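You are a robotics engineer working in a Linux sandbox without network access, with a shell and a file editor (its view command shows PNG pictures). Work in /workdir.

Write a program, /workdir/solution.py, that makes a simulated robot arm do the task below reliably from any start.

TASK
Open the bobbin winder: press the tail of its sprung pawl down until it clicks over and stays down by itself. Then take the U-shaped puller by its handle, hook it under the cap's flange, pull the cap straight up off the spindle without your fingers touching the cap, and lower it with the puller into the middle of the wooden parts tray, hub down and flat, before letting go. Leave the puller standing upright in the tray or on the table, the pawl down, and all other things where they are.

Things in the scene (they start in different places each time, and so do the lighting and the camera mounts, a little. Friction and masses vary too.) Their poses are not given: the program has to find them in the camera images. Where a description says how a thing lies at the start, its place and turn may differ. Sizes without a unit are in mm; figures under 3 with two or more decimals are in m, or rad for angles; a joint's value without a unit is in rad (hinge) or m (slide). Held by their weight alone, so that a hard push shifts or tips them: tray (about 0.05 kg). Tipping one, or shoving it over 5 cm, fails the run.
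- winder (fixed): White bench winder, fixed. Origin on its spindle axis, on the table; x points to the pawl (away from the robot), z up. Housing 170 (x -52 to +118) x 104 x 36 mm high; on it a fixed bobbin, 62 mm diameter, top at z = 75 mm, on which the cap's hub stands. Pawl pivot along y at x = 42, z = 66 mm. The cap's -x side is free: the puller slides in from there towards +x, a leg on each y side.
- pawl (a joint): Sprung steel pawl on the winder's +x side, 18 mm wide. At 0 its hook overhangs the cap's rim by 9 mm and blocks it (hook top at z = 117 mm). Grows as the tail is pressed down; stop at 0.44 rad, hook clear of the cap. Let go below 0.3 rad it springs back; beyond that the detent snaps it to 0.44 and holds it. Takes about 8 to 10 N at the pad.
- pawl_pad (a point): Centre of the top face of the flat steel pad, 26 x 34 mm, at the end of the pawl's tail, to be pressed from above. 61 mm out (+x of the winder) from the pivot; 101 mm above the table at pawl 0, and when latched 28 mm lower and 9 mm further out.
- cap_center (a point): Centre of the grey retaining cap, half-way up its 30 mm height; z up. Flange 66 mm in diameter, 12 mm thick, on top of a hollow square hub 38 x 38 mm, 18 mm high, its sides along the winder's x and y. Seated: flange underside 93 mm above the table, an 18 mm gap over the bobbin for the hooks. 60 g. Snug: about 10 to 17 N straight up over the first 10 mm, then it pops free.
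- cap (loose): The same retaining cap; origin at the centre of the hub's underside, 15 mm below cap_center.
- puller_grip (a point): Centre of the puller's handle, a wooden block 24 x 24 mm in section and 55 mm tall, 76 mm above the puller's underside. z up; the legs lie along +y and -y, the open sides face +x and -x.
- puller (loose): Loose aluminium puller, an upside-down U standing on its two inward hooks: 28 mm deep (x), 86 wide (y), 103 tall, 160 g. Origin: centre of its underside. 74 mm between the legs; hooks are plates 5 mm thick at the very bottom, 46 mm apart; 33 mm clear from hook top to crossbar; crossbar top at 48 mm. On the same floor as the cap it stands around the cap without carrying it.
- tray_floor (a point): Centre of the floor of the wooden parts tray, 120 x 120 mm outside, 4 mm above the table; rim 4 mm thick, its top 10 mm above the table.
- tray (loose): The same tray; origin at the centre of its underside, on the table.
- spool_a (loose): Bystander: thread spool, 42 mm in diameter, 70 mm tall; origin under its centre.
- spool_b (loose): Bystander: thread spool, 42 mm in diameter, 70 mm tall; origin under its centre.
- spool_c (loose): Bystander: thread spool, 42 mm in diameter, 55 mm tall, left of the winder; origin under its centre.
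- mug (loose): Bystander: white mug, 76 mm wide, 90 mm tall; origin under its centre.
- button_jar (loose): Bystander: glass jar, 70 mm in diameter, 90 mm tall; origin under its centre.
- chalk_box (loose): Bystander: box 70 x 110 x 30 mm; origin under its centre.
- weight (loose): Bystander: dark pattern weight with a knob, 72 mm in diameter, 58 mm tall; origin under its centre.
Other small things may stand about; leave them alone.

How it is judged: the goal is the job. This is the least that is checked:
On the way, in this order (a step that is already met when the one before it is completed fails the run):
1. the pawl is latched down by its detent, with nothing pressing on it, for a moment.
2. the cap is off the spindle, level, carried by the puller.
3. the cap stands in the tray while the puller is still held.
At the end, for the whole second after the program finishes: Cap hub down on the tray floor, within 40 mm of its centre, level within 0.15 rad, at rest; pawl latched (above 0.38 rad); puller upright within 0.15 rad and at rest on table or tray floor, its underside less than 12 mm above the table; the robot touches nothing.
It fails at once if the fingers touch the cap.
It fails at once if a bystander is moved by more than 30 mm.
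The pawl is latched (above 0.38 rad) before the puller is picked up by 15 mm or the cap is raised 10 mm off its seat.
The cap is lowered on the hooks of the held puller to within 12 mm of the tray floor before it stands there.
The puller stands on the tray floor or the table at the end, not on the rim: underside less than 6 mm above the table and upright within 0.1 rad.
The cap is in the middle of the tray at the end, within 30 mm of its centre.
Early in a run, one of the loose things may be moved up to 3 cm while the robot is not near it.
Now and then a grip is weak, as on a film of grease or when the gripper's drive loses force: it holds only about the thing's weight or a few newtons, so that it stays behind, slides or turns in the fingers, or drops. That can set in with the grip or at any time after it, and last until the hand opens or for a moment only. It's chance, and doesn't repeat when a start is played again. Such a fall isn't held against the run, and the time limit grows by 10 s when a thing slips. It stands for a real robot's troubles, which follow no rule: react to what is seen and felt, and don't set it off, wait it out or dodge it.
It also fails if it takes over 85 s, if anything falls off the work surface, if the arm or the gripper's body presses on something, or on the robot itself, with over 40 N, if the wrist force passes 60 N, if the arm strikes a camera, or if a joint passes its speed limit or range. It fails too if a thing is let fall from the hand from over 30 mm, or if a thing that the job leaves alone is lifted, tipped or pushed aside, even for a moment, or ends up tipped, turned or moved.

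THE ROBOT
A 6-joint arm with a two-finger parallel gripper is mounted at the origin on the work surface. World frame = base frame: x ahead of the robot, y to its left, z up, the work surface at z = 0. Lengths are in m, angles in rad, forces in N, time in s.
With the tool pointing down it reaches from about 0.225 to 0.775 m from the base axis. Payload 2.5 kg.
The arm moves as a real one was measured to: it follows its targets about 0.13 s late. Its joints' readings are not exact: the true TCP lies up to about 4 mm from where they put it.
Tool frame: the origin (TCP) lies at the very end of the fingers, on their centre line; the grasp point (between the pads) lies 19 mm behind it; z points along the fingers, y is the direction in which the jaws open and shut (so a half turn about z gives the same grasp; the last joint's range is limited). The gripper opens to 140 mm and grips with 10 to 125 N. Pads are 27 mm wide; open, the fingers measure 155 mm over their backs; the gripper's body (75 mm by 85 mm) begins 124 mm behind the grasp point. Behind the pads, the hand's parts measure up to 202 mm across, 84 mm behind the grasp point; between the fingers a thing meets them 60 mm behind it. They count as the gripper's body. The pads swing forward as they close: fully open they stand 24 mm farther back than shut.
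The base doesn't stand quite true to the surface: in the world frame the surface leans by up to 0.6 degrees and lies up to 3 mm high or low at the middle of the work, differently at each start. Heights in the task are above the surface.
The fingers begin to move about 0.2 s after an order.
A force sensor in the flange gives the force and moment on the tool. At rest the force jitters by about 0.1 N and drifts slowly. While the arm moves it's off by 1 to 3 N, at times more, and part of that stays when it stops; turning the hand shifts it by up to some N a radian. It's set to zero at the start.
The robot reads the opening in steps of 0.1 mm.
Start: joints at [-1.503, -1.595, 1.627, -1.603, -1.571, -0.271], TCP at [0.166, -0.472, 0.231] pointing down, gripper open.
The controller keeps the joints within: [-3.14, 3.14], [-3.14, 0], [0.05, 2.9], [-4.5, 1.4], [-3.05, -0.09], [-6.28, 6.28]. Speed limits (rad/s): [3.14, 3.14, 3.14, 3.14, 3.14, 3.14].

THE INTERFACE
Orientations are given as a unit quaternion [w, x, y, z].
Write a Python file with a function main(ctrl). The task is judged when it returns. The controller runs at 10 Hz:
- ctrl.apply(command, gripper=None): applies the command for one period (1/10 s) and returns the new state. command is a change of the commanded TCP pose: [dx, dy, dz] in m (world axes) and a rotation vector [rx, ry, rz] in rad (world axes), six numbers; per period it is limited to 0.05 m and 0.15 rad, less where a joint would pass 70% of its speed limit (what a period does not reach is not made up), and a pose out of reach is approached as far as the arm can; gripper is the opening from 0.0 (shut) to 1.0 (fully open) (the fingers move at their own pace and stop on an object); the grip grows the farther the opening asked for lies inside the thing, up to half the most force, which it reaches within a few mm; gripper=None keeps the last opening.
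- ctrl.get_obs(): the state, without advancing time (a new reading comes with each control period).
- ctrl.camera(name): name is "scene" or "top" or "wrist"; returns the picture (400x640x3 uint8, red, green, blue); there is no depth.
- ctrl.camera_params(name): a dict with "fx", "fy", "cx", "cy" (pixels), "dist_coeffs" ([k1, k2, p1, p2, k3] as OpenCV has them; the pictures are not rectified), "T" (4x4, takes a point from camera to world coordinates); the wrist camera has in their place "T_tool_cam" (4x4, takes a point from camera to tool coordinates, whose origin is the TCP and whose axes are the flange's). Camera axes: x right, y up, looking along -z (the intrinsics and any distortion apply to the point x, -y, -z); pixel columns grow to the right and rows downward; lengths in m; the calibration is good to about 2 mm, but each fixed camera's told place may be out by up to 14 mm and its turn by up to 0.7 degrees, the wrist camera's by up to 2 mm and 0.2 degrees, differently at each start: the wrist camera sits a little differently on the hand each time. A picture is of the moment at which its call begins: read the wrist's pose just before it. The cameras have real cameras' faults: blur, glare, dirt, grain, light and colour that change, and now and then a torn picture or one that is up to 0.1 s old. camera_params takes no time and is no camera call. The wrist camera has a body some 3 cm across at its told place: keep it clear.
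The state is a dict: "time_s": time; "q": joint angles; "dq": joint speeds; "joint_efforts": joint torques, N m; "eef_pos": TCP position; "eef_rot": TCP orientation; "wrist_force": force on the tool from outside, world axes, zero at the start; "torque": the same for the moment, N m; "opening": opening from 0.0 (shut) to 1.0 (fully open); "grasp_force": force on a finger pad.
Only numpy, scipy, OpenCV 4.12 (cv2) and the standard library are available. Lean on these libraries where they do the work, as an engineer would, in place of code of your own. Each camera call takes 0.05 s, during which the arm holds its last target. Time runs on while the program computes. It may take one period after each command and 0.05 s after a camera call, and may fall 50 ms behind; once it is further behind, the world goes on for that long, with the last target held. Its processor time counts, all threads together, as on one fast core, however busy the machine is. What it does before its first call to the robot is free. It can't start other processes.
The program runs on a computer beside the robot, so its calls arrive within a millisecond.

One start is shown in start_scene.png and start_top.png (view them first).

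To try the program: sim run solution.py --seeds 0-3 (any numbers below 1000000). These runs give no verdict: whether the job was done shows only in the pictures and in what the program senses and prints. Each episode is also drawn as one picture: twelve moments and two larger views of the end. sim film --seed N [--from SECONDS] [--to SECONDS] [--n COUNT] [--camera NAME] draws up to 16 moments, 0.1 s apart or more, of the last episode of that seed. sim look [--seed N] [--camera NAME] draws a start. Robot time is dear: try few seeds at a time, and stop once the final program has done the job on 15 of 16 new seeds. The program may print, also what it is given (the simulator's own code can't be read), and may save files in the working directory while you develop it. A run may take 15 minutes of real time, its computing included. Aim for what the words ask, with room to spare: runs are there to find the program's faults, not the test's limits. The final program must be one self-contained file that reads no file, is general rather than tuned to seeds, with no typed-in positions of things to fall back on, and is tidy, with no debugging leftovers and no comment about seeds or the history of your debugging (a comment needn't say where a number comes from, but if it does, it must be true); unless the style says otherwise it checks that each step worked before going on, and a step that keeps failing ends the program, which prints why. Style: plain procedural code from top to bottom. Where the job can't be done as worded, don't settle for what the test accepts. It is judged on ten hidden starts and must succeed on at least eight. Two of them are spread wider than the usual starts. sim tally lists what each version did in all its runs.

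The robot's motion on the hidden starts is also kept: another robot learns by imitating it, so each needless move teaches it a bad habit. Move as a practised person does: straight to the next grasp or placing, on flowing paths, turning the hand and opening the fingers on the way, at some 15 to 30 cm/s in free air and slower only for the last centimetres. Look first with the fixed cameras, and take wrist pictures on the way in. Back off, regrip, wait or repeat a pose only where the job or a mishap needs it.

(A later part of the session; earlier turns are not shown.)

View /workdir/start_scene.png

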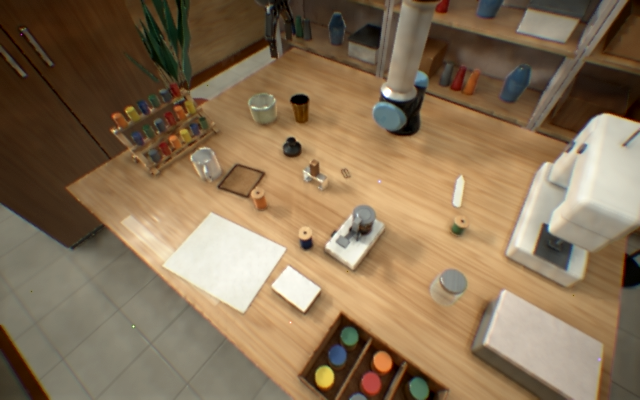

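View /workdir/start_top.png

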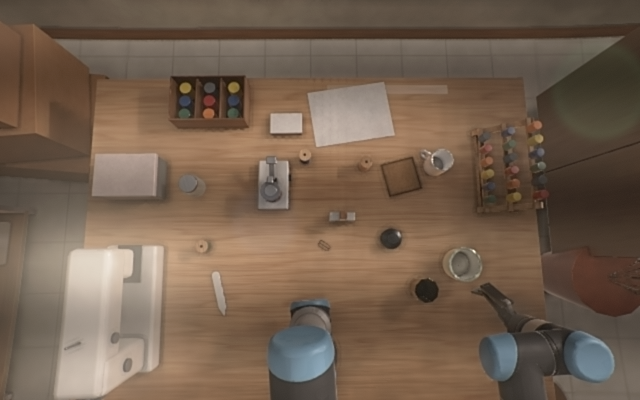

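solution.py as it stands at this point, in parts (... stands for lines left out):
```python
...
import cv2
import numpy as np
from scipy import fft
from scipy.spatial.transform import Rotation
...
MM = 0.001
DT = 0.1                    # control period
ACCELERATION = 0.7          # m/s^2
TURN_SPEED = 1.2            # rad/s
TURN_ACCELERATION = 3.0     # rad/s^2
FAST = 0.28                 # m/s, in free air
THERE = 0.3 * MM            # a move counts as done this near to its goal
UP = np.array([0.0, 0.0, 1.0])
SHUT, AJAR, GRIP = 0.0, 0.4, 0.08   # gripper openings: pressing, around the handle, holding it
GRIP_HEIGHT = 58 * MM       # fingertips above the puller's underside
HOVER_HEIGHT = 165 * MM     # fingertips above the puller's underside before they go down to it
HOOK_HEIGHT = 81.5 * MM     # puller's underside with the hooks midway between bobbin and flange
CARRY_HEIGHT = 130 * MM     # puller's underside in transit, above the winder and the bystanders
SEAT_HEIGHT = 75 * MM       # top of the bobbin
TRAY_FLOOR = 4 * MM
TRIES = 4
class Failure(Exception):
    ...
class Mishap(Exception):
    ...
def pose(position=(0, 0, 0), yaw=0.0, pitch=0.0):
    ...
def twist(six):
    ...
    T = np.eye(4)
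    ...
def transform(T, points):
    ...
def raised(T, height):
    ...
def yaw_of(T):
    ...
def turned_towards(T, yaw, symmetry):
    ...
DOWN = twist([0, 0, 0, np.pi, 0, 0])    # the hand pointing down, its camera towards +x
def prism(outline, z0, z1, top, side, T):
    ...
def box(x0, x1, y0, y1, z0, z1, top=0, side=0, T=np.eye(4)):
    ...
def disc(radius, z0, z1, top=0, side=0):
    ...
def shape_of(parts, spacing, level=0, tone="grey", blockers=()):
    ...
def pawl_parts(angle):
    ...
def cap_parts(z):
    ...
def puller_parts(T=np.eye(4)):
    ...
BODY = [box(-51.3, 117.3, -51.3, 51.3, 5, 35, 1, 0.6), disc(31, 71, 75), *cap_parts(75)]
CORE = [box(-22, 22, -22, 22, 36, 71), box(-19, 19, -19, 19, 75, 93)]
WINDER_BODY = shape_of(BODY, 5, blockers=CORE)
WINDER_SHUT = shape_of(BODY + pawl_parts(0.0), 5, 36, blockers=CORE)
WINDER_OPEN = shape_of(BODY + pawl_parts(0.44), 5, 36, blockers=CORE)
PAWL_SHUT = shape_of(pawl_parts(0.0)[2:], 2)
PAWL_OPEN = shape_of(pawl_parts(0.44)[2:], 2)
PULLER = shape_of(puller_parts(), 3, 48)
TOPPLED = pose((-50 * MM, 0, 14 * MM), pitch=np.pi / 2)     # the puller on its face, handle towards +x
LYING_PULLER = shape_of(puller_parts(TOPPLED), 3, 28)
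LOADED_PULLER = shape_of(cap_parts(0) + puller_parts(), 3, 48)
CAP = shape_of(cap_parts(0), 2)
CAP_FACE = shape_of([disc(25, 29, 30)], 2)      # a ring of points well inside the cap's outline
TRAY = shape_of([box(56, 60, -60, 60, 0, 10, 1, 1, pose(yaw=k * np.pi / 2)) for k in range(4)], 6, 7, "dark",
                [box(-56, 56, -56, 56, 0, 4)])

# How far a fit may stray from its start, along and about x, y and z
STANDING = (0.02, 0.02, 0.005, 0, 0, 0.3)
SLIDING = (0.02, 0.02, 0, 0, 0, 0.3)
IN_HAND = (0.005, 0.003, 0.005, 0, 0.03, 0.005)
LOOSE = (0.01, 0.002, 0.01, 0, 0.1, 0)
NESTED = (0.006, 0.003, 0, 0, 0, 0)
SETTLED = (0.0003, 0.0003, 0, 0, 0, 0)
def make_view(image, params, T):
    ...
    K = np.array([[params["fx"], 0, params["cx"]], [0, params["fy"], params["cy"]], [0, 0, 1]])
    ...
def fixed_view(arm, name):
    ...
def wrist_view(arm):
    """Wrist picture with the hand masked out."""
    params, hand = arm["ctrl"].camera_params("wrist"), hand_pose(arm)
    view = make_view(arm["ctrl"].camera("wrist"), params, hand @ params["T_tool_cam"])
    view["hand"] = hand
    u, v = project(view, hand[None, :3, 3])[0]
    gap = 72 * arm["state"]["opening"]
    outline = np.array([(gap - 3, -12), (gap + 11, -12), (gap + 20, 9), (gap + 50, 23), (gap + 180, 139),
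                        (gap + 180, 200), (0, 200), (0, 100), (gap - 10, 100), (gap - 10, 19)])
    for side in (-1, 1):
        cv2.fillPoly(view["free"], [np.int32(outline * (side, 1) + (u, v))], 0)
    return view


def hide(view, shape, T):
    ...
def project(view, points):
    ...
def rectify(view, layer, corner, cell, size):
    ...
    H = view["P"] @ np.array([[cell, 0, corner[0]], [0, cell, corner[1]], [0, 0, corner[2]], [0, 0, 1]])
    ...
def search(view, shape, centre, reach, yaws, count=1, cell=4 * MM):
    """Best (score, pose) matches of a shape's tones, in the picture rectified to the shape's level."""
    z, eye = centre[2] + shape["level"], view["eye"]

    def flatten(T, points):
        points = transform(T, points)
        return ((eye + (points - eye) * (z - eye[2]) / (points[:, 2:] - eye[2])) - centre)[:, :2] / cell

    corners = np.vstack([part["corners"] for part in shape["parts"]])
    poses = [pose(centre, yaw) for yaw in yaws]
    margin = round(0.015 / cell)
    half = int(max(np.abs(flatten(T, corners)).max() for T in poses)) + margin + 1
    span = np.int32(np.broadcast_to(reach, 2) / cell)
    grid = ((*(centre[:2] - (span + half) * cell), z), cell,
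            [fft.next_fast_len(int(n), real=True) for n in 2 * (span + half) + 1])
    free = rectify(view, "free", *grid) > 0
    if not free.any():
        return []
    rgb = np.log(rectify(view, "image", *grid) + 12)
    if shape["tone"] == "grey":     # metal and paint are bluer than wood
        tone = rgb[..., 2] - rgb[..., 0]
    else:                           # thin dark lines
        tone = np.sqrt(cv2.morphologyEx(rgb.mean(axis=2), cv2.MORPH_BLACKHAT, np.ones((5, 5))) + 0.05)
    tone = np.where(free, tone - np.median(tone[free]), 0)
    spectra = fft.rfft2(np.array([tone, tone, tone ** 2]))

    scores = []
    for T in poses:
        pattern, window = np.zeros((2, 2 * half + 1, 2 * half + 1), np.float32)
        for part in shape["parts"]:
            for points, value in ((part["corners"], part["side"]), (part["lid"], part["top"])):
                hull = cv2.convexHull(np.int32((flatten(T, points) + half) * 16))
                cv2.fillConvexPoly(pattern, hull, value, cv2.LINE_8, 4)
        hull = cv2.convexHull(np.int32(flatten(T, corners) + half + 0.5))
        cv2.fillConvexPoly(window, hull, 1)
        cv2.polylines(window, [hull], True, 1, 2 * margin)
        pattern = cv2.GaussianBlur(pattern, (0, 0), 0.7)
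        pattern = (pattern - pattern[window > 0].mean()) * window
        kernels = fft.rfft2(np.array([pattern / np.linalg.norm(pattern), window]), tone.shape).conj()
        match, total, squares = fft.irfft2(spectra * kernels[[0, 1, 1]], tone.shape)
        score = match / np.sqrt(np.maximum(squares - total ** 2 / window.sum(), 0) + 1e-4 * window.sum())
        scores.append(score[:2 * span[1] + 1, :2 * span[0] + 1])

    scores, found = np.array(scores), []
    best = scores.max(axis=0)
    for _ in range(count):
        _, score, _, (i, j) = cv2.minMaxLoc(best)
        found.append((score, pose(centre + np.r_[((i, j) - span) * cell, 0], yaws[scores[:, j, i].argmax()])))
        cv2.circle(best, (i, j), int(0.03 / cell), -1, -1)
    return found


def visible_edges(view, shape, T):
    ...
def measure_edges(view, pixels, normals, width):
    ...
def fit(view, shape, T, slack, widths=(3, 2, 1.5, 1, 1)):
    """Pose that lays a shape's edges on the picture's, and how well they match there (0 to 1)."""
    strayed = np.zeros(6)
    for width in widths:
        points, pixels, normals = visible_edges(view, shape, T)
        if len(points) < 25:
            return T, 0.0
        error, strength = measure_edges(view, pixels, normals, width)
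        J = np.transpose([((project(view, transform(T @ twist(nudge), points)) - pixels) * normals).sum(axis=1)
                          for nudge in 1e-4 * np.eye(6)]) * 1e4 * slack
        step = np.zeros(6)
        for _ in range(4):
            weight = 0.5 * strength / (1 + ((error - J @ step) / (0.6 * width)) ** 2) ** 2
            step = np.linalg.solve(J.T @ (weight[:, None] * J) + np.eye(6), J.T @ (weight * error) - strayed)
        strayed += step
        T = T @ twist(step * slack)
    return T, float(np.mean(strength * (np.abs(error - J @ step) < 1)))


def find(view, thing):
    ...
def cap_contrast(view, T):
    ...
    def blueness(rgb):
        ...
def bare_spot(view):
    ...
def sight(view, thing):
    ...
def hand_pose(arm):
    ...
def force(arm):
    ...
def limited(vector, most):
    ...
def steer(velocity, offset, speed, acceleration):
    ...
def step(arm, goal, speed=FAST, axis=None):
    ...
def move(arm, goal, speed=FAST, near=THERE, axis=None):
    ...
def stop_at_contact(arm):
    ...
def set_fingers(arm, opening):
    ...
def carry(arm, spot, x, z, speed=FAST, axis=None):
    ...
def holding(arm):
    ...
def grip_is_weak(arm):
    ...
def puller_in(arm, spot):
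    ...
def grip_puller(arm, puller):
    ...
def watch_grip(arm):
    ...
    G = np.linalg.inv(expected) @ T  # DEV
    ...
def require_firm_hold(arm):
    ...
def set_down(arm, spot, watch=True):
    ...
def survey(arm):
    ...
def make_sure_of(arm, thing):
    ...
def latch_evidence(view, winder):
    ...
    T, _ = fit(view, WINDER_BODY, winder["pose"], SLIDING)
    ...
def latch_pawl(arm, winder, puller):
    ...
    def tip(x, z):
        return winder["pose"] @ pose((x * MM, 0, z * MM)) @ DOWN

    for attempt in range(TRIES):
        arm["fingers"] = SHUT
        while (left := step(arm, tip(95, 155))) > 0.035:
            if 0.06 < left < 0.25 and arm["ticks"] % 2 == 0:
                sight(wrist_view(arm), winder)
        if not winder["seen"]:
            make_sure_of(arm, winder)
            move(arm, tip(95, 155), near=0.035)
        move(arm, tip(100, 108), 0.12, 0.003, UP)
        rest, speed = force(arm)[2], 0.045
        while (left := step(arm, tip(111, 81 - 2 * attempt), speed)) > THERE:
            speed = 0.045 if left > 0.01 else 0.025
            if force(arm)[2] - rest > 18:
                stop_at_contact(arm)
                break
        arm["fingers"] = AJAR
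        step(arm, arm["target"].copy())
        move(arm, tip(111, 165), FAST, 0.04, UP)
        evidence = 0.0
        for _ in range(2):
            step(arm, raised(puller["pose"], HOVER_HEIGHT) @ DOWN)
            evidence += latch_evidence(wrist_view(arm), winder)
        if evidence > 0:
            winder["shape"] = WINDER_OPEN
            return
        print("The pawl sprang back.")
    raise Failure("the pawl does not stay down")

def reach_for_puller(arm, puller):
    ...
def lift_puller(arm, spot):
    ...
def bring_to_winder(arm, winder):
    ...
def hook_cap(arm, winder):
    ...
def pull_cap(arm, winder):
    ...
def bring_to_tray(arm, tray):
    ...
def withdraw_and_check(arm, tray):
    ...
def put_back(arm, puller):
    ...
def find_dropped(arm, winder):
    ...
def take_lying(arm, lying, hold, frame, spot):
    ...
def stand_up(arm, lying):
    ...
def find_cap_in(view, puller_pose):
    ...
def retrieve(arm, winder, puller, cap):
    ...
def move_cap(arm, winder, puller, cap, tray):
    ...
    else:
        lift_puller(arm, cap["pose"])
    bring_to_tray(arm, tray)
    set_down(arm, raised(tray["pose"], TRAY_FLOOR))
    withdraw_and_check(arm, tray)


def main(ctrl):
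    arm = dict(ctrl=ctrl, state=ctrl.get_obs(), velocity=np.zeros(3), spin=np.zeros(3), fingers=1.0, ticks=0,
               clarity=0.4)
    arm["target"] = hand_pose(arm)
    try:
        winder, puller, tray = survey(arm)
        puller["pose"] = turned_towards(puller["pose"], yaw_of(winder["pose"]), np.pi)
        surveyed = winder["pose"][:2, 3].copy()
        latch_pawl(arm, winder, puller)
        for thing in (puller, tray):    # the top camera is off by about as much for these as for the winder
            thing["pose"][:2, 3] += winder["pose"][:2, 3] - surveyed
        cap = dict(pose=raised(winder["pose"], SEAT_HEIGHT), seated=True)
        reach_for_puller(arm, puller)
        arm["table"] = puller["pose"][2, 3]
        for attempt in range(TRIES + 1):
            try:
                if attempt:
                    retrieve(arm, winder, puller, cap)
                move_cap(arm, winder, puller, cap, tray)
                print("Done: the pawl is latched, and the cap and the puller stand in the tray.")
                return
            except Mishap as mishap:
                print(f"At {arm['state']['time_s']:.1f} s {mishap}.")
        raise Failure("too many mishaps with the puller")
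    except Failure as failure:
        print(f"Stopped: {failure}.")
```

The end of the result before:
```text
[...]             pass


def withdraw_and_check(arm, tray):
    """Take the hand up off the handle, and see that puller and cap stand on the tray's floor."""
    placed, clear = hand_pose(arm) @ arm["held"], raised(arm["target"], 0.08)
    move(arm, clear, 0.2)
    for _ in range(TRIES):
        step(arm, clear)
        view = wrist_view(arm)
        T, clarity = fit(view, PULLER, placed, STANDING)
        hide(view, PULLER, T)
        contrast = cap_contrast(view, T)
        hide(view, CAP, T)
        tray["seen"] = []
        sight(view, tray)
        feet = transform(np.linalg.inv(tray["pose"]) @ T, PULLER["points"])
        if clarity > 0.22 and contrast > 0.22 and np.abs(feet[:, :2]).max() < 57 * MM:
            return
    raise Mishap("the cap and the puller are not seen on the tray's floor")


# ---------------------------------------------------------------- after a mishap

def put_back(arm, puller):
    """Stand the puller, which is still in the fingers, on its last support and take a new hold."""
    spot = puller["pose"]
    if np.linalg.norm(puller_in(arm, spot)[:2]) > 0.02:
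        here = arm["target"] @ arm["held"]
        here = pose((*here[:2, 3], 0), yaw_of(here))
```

```bash
cd /workdir; python3 - <<'E'
s=open('solution.py').read()
def rep(a,b):
    global s
    assert s.count(a)==1,a
    s=s.replace(a,b)
rep('''        print("The pawl sprang back.")
''','''        print("The pawl sprang back.")
        winder["seen"] = []
''')
rep('''    gap = 72 * arm["state"]["opening"]
''','''    gap = 72 * arm["state"]["opening"]      # with the outline: one half of the hand, in pixels from the TCP
''')
rep('''def main(ctrl):
''','''def main(ctrl):
    # target is the commanded pose; clarity is how well the held puller's edges have matched lately.
    # While the puller is gripped, held is its pose in the hand.
''')
rep('''        step = np.zeros(6)
        for _ in range(4):
            weight = 0.5 * strength / (1 + ((error - J @ step) / (0.6 * width)) ** 2) ** 2
            step = np.linalg.solve(J.T @ (weight[:, None] * J) + np.eye(6), J.T @ (weight * error) - strayed)
        strayed += step
        T = T @ twist(step * slack)
    return T, float(np.mean(strength * (np.abs(error - J @ step) < 1)))''','''        change = np.zeros(6)
        for _ in range(4):      # reweighted least squares, in units of the slack
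            weight = 0.5 * strength / (1 + ((error - J @ change) / (0.6 * width)) ** 2) ** 2
            change = np.linalg.solve(J.T @ (weight[:, None] * J) + np.eye(6), J.T @ (weight * error) - strayed)
        strayed += change
        T = T @ twist(change * slack)
    return T, float(np.mean(strength * (np.abs(error - J @ change) < 1)))''')
rep('''    scores = []
    for T in poses:
''','''    scores = []
    for T in poses:     # normalised correlation within a window that hugs the shape
''')
rep("# How far a fit may stray from its start, along and about x, y and z","# Slack: how far a fit may stray from its start, along and about x, y and z")
open('solution_dev.py','w').write(s)
open('solution.py','w').write(''.join(l for l in s.splitlines(True) if '# DEV' not in l))
E
python3 -m pyflakes solution.py 2>&1 | head; awk 'length>122' solution.py; sed -n '/^def put_back/,$p' solution.py; sim run solution.py --seeds 200-207
```

```text
def put_back(arm, puller):
    """Stand the puller, which is still in the fingers, on its last support and take a new hold."""
    spot = puller["pose"]
    if np.linalg.norm(puller_in(arm, spot)[:2]) > 0.02:
        here = arm["target"] @ arm["held"]
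        here = pose((*here[:2, 3], 0), yaw_of(here))
        while carry(arm, here, 0, CARRY_HEIGHT, 0.15, UP) > 0.01:
            pass
        while carry(arm, spot, 0, CARRY_HEIGHT) > 0.03:
            if arm["ticks"] % 3 == 0:
                watch_grip(arm)
    set_down(arm, spot)
    T, quality = fit(wrist_view(arm), PULLER, spot, SLIDING)
    if quality < 0.2:
        raise Mishap("the puller does not stand where it was put")
    puller["pose"] = T
    move(arm, raised(T, GRIP_HEIGHT) @ DOWN, 0.08)


def find_dropped(arm, winder):
    """Look down at where the puller was lost; returns the picture, its shape (standing or lying) and its pose."""
    lost = hand_pose(arm) @ DOWN
    centre = np.r_[lost[:2, 3] - 0.2 * arm["velocity"][:2], arm["table"]]      # it fell a moment before it was missed
    arm["fingers"] = AJAR
    move(arm, raised(arm["target"], max(0.0, 0.2 - arm["target"][2, 3])), 0.2, 0.02, UP)
    seat = raised(winder["pose"], SEAT_HEIGHT)
    for back in (0.06, 0.14, -0.02):
        lookout = pose((*centre[:2], 0.22), yaw_of(lost)) @ pose((-back, 0, 0)) @ DOWN
        move(arm, lookout, 0.2)
        step(arm, lookout)
        view = wrist_view(arm)
        starts = [(PULLER, 0.75, seat @ pose((x * MM, 0, 0))) for x in (-12, -6, 0, 6)]
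        for shape, tones, turn in ((PULLER, PULLER, 180), (PULLER, LOADED_PULLER, 180),
                                   (LYING_PULLER, LYING_PULLER, 360)):
            starts += [(shape, *match) for match in search(view, tones, centre, 0.16, np.radians(range(0, turn, 10)), 3)]
        fits = [(shape, score, *fit(view, shape, T, STANDING)) for shape, score, T in starts]
        shape, score, T, quality = max(fits, key=lambda match: match[1] + match[3])
        if quality > 0.35 and score + quality > 1.1:
            return view, shape, T
    raise Failure("the dropped puller is not to be seen standing or lying flat")


def take_lying(arm, lying, hold, frame, spot):
    """Grip the lying puller with the hand at a hold, and put it down with the given frame of it on a spot."""
    move(arm, lying @ hold, 0.08, axis=UP)
    set_fingers(arm, GRIP)
    arm["held"] = np.linalg.inv(hold) @ frame
    move(arm, raised(arm["target"], CARRY_HEIGHT), 0.2, 0.03, UP)
    while carry(arm, spot, 0, CARRY_HEIGHT, 0.2) > 0.005:
        pass
    set_down(arm, spot, watch=False)


def stand_up(arm, lying):
    """Stand the toppled puller on a bare part of the table; returns its pose there.

    It is first laid across the arm's reach. There the hand has room to take it leaning
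    45 degrees one way, and to set it down leaning 45 degrees the other.
    """
    upright, leaning = pose((30 * MM, 0, 7 * MM), np.pi) @ DOWN, pose((20 * MM, 0, 14 * MM), np.pi, -np.pi / 4) @ DOWN
    above = raised(lying @ upright, 0.13)
    move(arm, above, 0.2)
    step(arm, above)
    lying, _ = fit(wrist_view(arm), LYING_PULLER, lying, STANDING)
    place = bare_spot(arm["overview"]) + arm["table"] * UP
    across = np.copysign(np.pi / 2, arm["state"]["q"][5])      # the way round that winds the last joint least
    spot = pose(place, np.arctan2(place[1], place[0]) + across)
    take_lying(arm, lying, upright, np.eye(4), spot)
    take_lying(arm, spot, leaning, TOPPLED, spot)
    move(arm, raised(arm["target"] @ pose((0, 0, -0.04)), 0.06), 0.2, 0.02)
    return spot @ pose(yaw=np.pi)


def find_cap_in(view, puller_pose):
    """Pose of the cap if it stands between the puller's legs, or in line with them; else None."""
    hide(view, PULLER, puller_pose)
    fits = [fit(view, CAP, puller_pose @ pose((x * MM, 0, 0)), NESTED) for x in range(-48, 49, 6)]
    fits = [(T, quality) for T, quality in fits if quality > 0.3 and cap_contrast(view, T) > 0.22]
    return max(fits, key=lambda match: match[1])[0] if fits else None


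def retrieve(arm, winder, puller, cap):
    """Get the open fingers around the handle again, and find out where the cap is."""
    if holding(arm):
        return put_back(arm, puller)
    view, shape, T = find_dropped(arm, winder)
    if shape is LYING_PULLER:
        if not cap["seated"]:
            raise Failure("the puller toppled and lost the cap")
        puller.update(pose=stand_up(arm, T), seen=[])
        return reach_for_puller(arm, puller)
    puller["pose"] = turned_towards(T, yaw_of(winder["pose"]), np.pi)
    if T[2, 3] > arm["table"] + SEAT_HEIGHT / 2:
        cap.update(pose=raised(winder["pose"], SEAT_HEIGHT), seated=True)
    elif not cap["seated"]:
        cap["pose"] = find_cap_in(view, puller["pose"])
        if cap["pose"] is None:
            raise Failure("the cap has fallen out of the puller")
    move(arm, raised(puller["pose"], HOVER_HEIGHT - 0.02) @ DOWN, 0.2, 0.015)
    move(arm, raised(puller["pose"], GRIP_HEIGHT) @ DOWN, 0.12, axis=UP)


# ---------------------------------------------------------------- the job

def move_cap(arm, winder, puller, cap, tray):
    """From open fingers around the handle, wherever the puller stands, to the cap set down in the tray."""
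    grip_puller(arm, puller)
    if np.linalg.norm(puller_in(arm, cap["pose"])) > 0.06:
        arm["table"] = tray["pose"][2, 3] = puller["pose"][2, 3]
        lift_puller(arm, puller["pose"])
        bring_to_winder(arm, winder)
        hook_cap(arm, winder)
        puller["pose"] = cap["pose"] = raised(winder["pose"], SEAT_HEIGHT)
    else:   # after a mishap the puller already stands around the cap
        while carry(arm, cap["pose"], 0, 5 * MM, 0.04) > THERE:
            pass
        puller["pose"] = cap["pose"]
    if cap["seated"]:
        pull_cap(arm, winder)
        cap["seated"] = False
    else:
        lift_puller(arm, cap["pose"])
    bring_to_tray(arm, tray)
    set_down(arm, raised(tray["pose"], TRAY_FLOOR))
    withdraw_and_check(arm, tray)


def main(ctrl):
    # target is the commanded pose; clarity is how well the held puller's edges have matched lately.
    # While the puller is gripped, held is its pose in the hand.
    arm = dict(ctrl=ctrl, state=ctrl.get_obs(), velocity=np.zeros(3), spin=np.zeros(3), fingers=1.0, ticks=0,
               clarity=0.4)
    arm["target"] = hand_pose(arm)
    try:
        winder, puller, tray = survey(arm)
        puller["pose"] = turned_towards(puller["pose"], yaw_of(winder["pose"]), np.pi)
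        surveyed = winder["pose"][:2, 3].copy()
        latch_pawl(arm, winder, puller)
        for thing in (puller, tray):    # the top camera is off by about as much for these as for the winder
            thing["pose"][:2, 3] += winder["pose"][:2, 3] - surveyed
        cap = dict(pose=raised(winder["pose"], SEAT_HEIGHT), seated=True)
        reach_for_puller(arm, puller)
        arm["table"] = puller["pose"][2, 3]
        for attempt in range(TRIES + 1):
            try:
                if attempt:
                    retrieve(arm, winder, puller, cap)
                move_cap(arm, winder, puller, cap, tray)
                print("Done: the pawl is latched, and the cap and the puller stand in the tray.")
                return
            except Mishap as mishap:
                print(f"At {arm['state']['time_s']:.1f} s {mishap}.")
        raise Failure("too many mishaps with the puller")
    except Failure as failure:
        print(f"Stopped: {failure}.")
seed 200: ran (20.57 s, 0.23 s of it while the program computed)
  peaks (forces smoothed over 0.04 s; joint_speed as a share of its limit): {'wrist_N': 13.93, 'joint_speed': 0.29}
  printed:
    Done: the pawl is latched, and the cap and the puller stand in the tray.
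seed 201: ran (21.04 s, 0.19 s of it while the program computed)
  peaks (forces smoothed over 0.04 s; joint_speed as a share of its limit): {'wrist_N': 13.42, 'joint_speed': 0.23}
  printed:
    Done: the pawl is latched, and the cap and the puller stand in the tray.
seed 202: ran (19.37 s, 0.22 s of it while the program computed)
  peaks (forces smoothed over 0.04 s; joint_speed as a share of its limit): {'wrist_N': 17.88, 'joint_speed': 0.22}
  printed:
    Done: the pawl is latched, and the cap and the puller stand in the tray.
seed 203: ran (20.27 s, 0.22 s of it while the program computed)
  peaks (forces smoothed over 0.04 s; joint_speed as a share of its limit): {'wrist_N': 20.75, 'joint_speed': 0.23}
  printed:
    Done: the pawl is latched, and the cap and the puller stand in the tray.
seed 204: ran (19.65 s, 0.15 s of it while the program computed)
  peaks (forces smoothed over 0.04 s; joint_speed as a share of its limit): {'wrist_N': 9.89, 'joint_speed': 0.22}
  printed:
    Done: the pawl is latched, and the cap and the puller stand in the tray.
seed 205: ran (21.64 s, 0.14 s of it while the program computed)
  peaks (forces smoothed over 0.04 s; joint_speed as a share of its limit): {'wrist_N': 11.27, 'joint_speed': 0.24}
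  printed:
    At 7.7 s the grip went weak.
    Done: the pawl is latched, and the cap and the puller stand in the tray.
seed 206: ran (18.89 s, 0.14 s of it while the program computed)
  peaks (forces smoothed over 0.04 s; joint_speed as a share of its limit): {'wrist_N': 21.01, 'joint_speed': 0.23}
  printed:
    Done: the pawl is latched, and the cap and the puller stand in the tray.
seed 207: ran (19.08 s, 0.18 s of it while the program computed)
  peaks (forces smoothed over 0.04 s; joint_speed as a share of its limit): {'wrist_N': 21.1, 'joint_speed': 0.24}
  printed:
    Done: the pawl is latched, and the cap and the puller stand in the tray.
seed 200 drawn, picture: /workdir/pics/film_39_200.png
seed 201 drawn, picture: /workdir/pics/film_39_201.png
seed 202 drawn, picture: /workdir/pics/film_39_202.png
seed 203 drawn, picture: /workdir/pics/film_39_203.png
seed 204 drawn, picture: /workdir/pics/film_39_204.png
seed 205 drawn, picture: /workdir/pics/film_39_205.png
seed 206 drawn, picture: /workdir/pics/film_39_206.png
seed 207 drawn, picture: /workdir/pics/film_39_207.png
8 run
```

```bash
cd /workdir; sim run solution.py --seeds 208-215 | grep -v "printed\|drawn"; python3 -c "
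import cv2,numpy as np,glob
ims=[]
for s in range(200,216):
    im=cv2.imread(glob.glob('pics/film_*_%d.png'%s)[0])
    ims.append(np.hstack([cv2.resize(im[810:970,215:375],(280,280),interpolation=cv2.INTER_CUBIC),im[745:1025,700:1060]]))
ims+= [ims[0]*0]*2
cv2.imwrite('v.png',np.vstack([np.hstack(ims[r:r+3]) for r in range(0,18,3)]))"; sim tally | tail -4
```

View /workdir/v.png

```text
seed 208: ran (22.18 s, 0.28 s of it while the program computed)
  peaks (forces smoothed over 0.04 s; joint_speed as a share of its limit): {'wrist_N': 18.25, 'joint_speed': 0.22}
    Done: the pawl is latched, and the cap and the puller stand in the tray.
seed 209: ran (18.33 s, 0.18 s of it while the program computed)
  peaks (forces smoothed over 0.04 s; joint_speed as a share of its limit): {'wrist_N': 11.55, 'joint_speed': 0.46}
    Done: the pawl is latched, and the cap and the puller stand in the tray.
seed 210: ran (19.7 s, 0.1 s of it while the program computed)
  peaks (forces smoothed over 0.04 s; joint_speed as a share of its limit): {'wrist_N': 13.05, 'joint_speed': 0.24}
    Done: the pawl is latched, and the cap and the puller stand in the tray.
seed 211: ran (19.07 s, 0.33 s of it while the program computed)
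  peaks (forces smoothed over 0.04 s; joint_speed as a share of its limit): {'wrist_N': 18.95, 'joint_speed': 0.23}
    Done: the pawl is latched, and the cap and the puller stand in the tray.
seed 212: ran (19.49 s, 0.14 s of it while the program computed)
  peaks (forces smoothed over 0.04 s; joint_speed as a share of its limit): {'wrist_N': 9.83, 'joint_speed': 0.24}
    Done: the pawl is latched, and the cap and the puller stand in the tray.
seed 213: ran (19.04 s, 0.14 s of it while the program computed)
  peaks (forces smoothed over 0.04 s; joint_speed as a share of its limit): {'wrist_N': 17.5, 'joint_speed': 0.28}
    Done: the pawl is latched, and the cap and the puller stand in the tray.
seed 214: ran (20.6 s, 0.15 s of it while the program computed)
  peaks (forces smoothed over 0.04 s; joint_speed as a share of its limit): {'wrist_N': 19.45, 'joint_speed': 0.26}
    Done: the pawl is latched, and the cap and the puller stand in the tray.
seed 215: ran (19.59 s, 0.14 s of it while the program computed)
  peaks (forces smoothed over 0.04 s; joint_speed as a share of its limit): {'wrist_N': 14.25, 'joint_speed': 0.23}
    Done: the pawl is latched, and the cap and the puller stand in the tray.
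8 run
version 16, dev.py: 1 runs, on seeds 9; peak wrist force 30 N, highest fall 85 mm, largest shift of a thing to be left alone 0 mm
version 17, dev.py: 1 runs, on seeds 17; peak wrist force 21 N, highest fall 2 mm, largest shift of a thing to be left alone 0 mm
version 18, dev.py: 1 runs, on seeds 18; peak wrist force 9 N, highest fall 2 mm, largest shift of a thing to be left alone 0 mm
version 19, solution.py as it stands: 16 runs, on seeds 200-215; peak wrist force 21 N, highest fall 2 mm, largest shift of a thing to be left alone 0 mm
```

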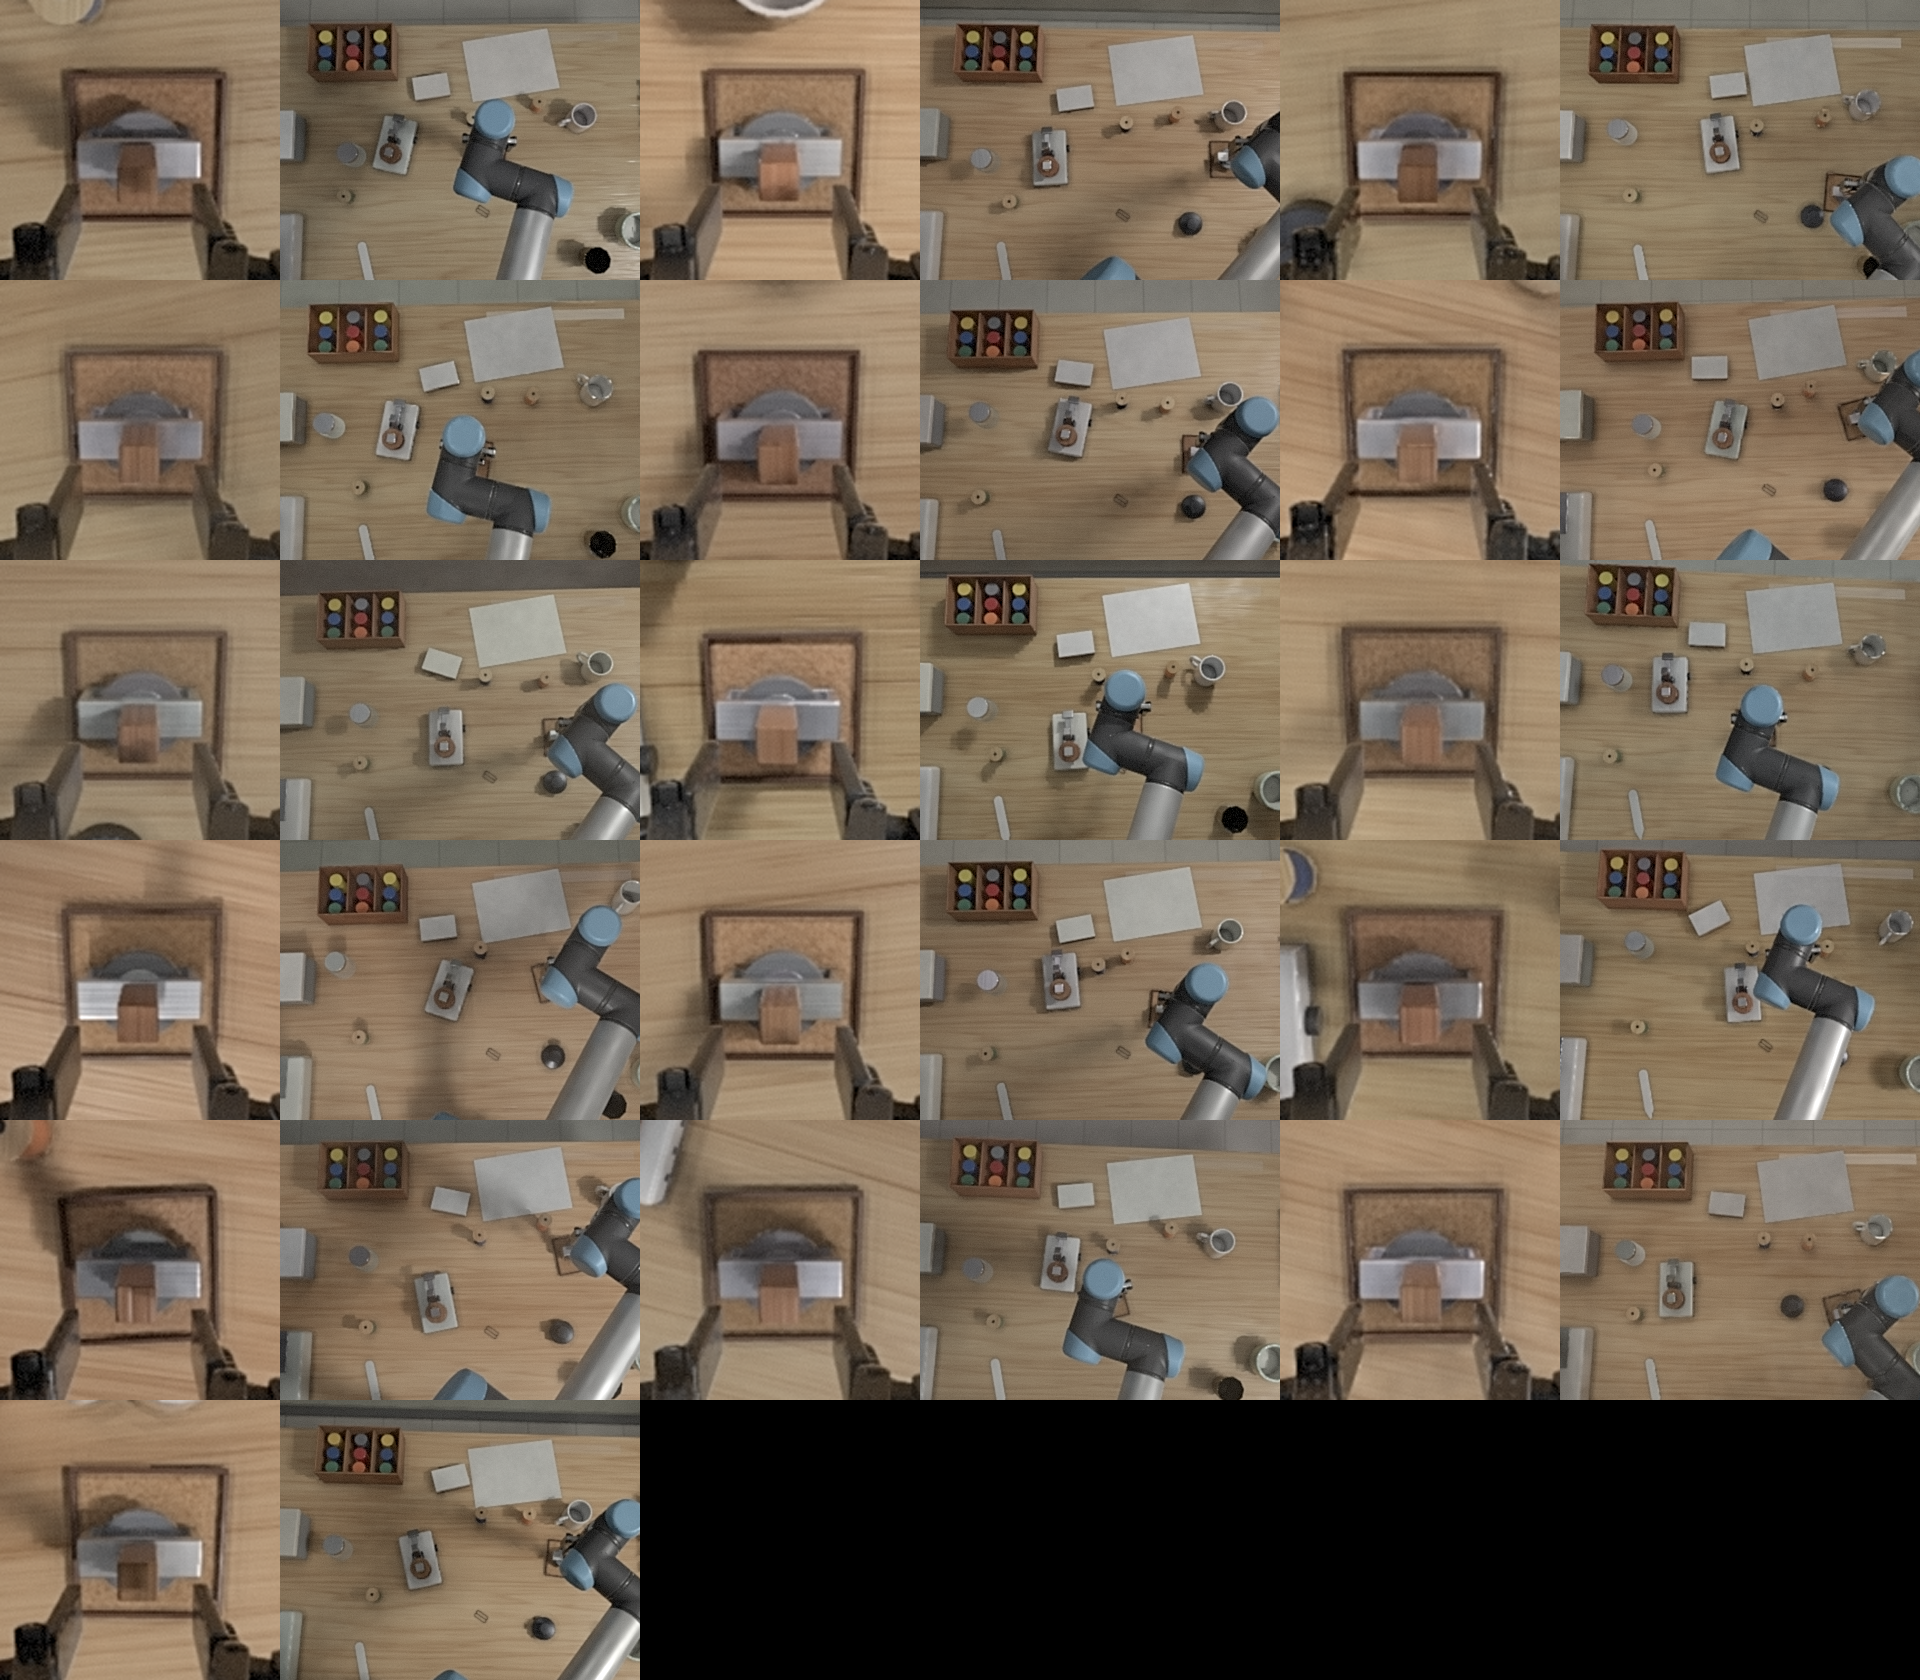

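```bash
cd /workdir; sim tally; grep -n -i "seed\|DEV\|open(" solution.py; wc -l solution.py
```

```text
versions 1-7: 16 runs
version 8, dev.py: 3 runs, on seeds 12-14; peak wrist force 22 N, highest fall 110 mm, largest shift of a thing to be left alone 0 mm
version 9, dev.py: 1 runs, on seeds 9; peak wrist force 30 N, highest fall 100 mm, largest shift of a thing to be left alone 0 mm
version 10, dev.py: 2 runs, on seeds 13-14; peak wrist force 14 N, highest fall 109 mm, largest shift of a thing to be left alone 0 mm
version 11, dev.py: 1 runs, on seeds 15; peak wrist force 20 N, highest fall 2 mm, largest shift of a thing to be left alone 0 mm
version 12, dev.py: 1 runs, on seeds 9; peak wrist force 46 N, highest fall 68 mm, largest shift of a thing to be left alone 0 mm
version 13, dev.py: 2 runs, on seeds 16,109; peak wrist force 62 N, highest fall 88 mm, largest shift of a thing to be left alone 0 mm
version 14, dev.py: 1 runs, on seeds 9; peak wrist force 28 N, highest fall 73 mm, largest shift of a thing to be left alone 0 mm
version 15, dev.py: 1 runs, on seeds 16; peak wrist force 34 N, highest fall 99 mm, largest shift of a thing to be left alone 0 mm
version 16, dev.py: 1 runs, on seeds 9; peak wrist force 30 N, highest fall 85 mm, largest shift of a thing to be left alone 0 mm
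version 17, dev.py: 1 runs, on seeds 17; peak wrist force 21 N, highest fall 2 mm, largest shift of a thing to be left alone 0 mm
version 18, dev.py: 1 runs, on seeds 18; peak wrist force 9 N, highest fall 2 mm, largest shift of a thing to be left alone 0 mm
version 19, solution.py as it stands: 16 runs, on seeds 200-215; peak wrist force 21 N, highest fall 2 mm, largest shift of a thing to be left alone 0 mm
850 solution.py
```

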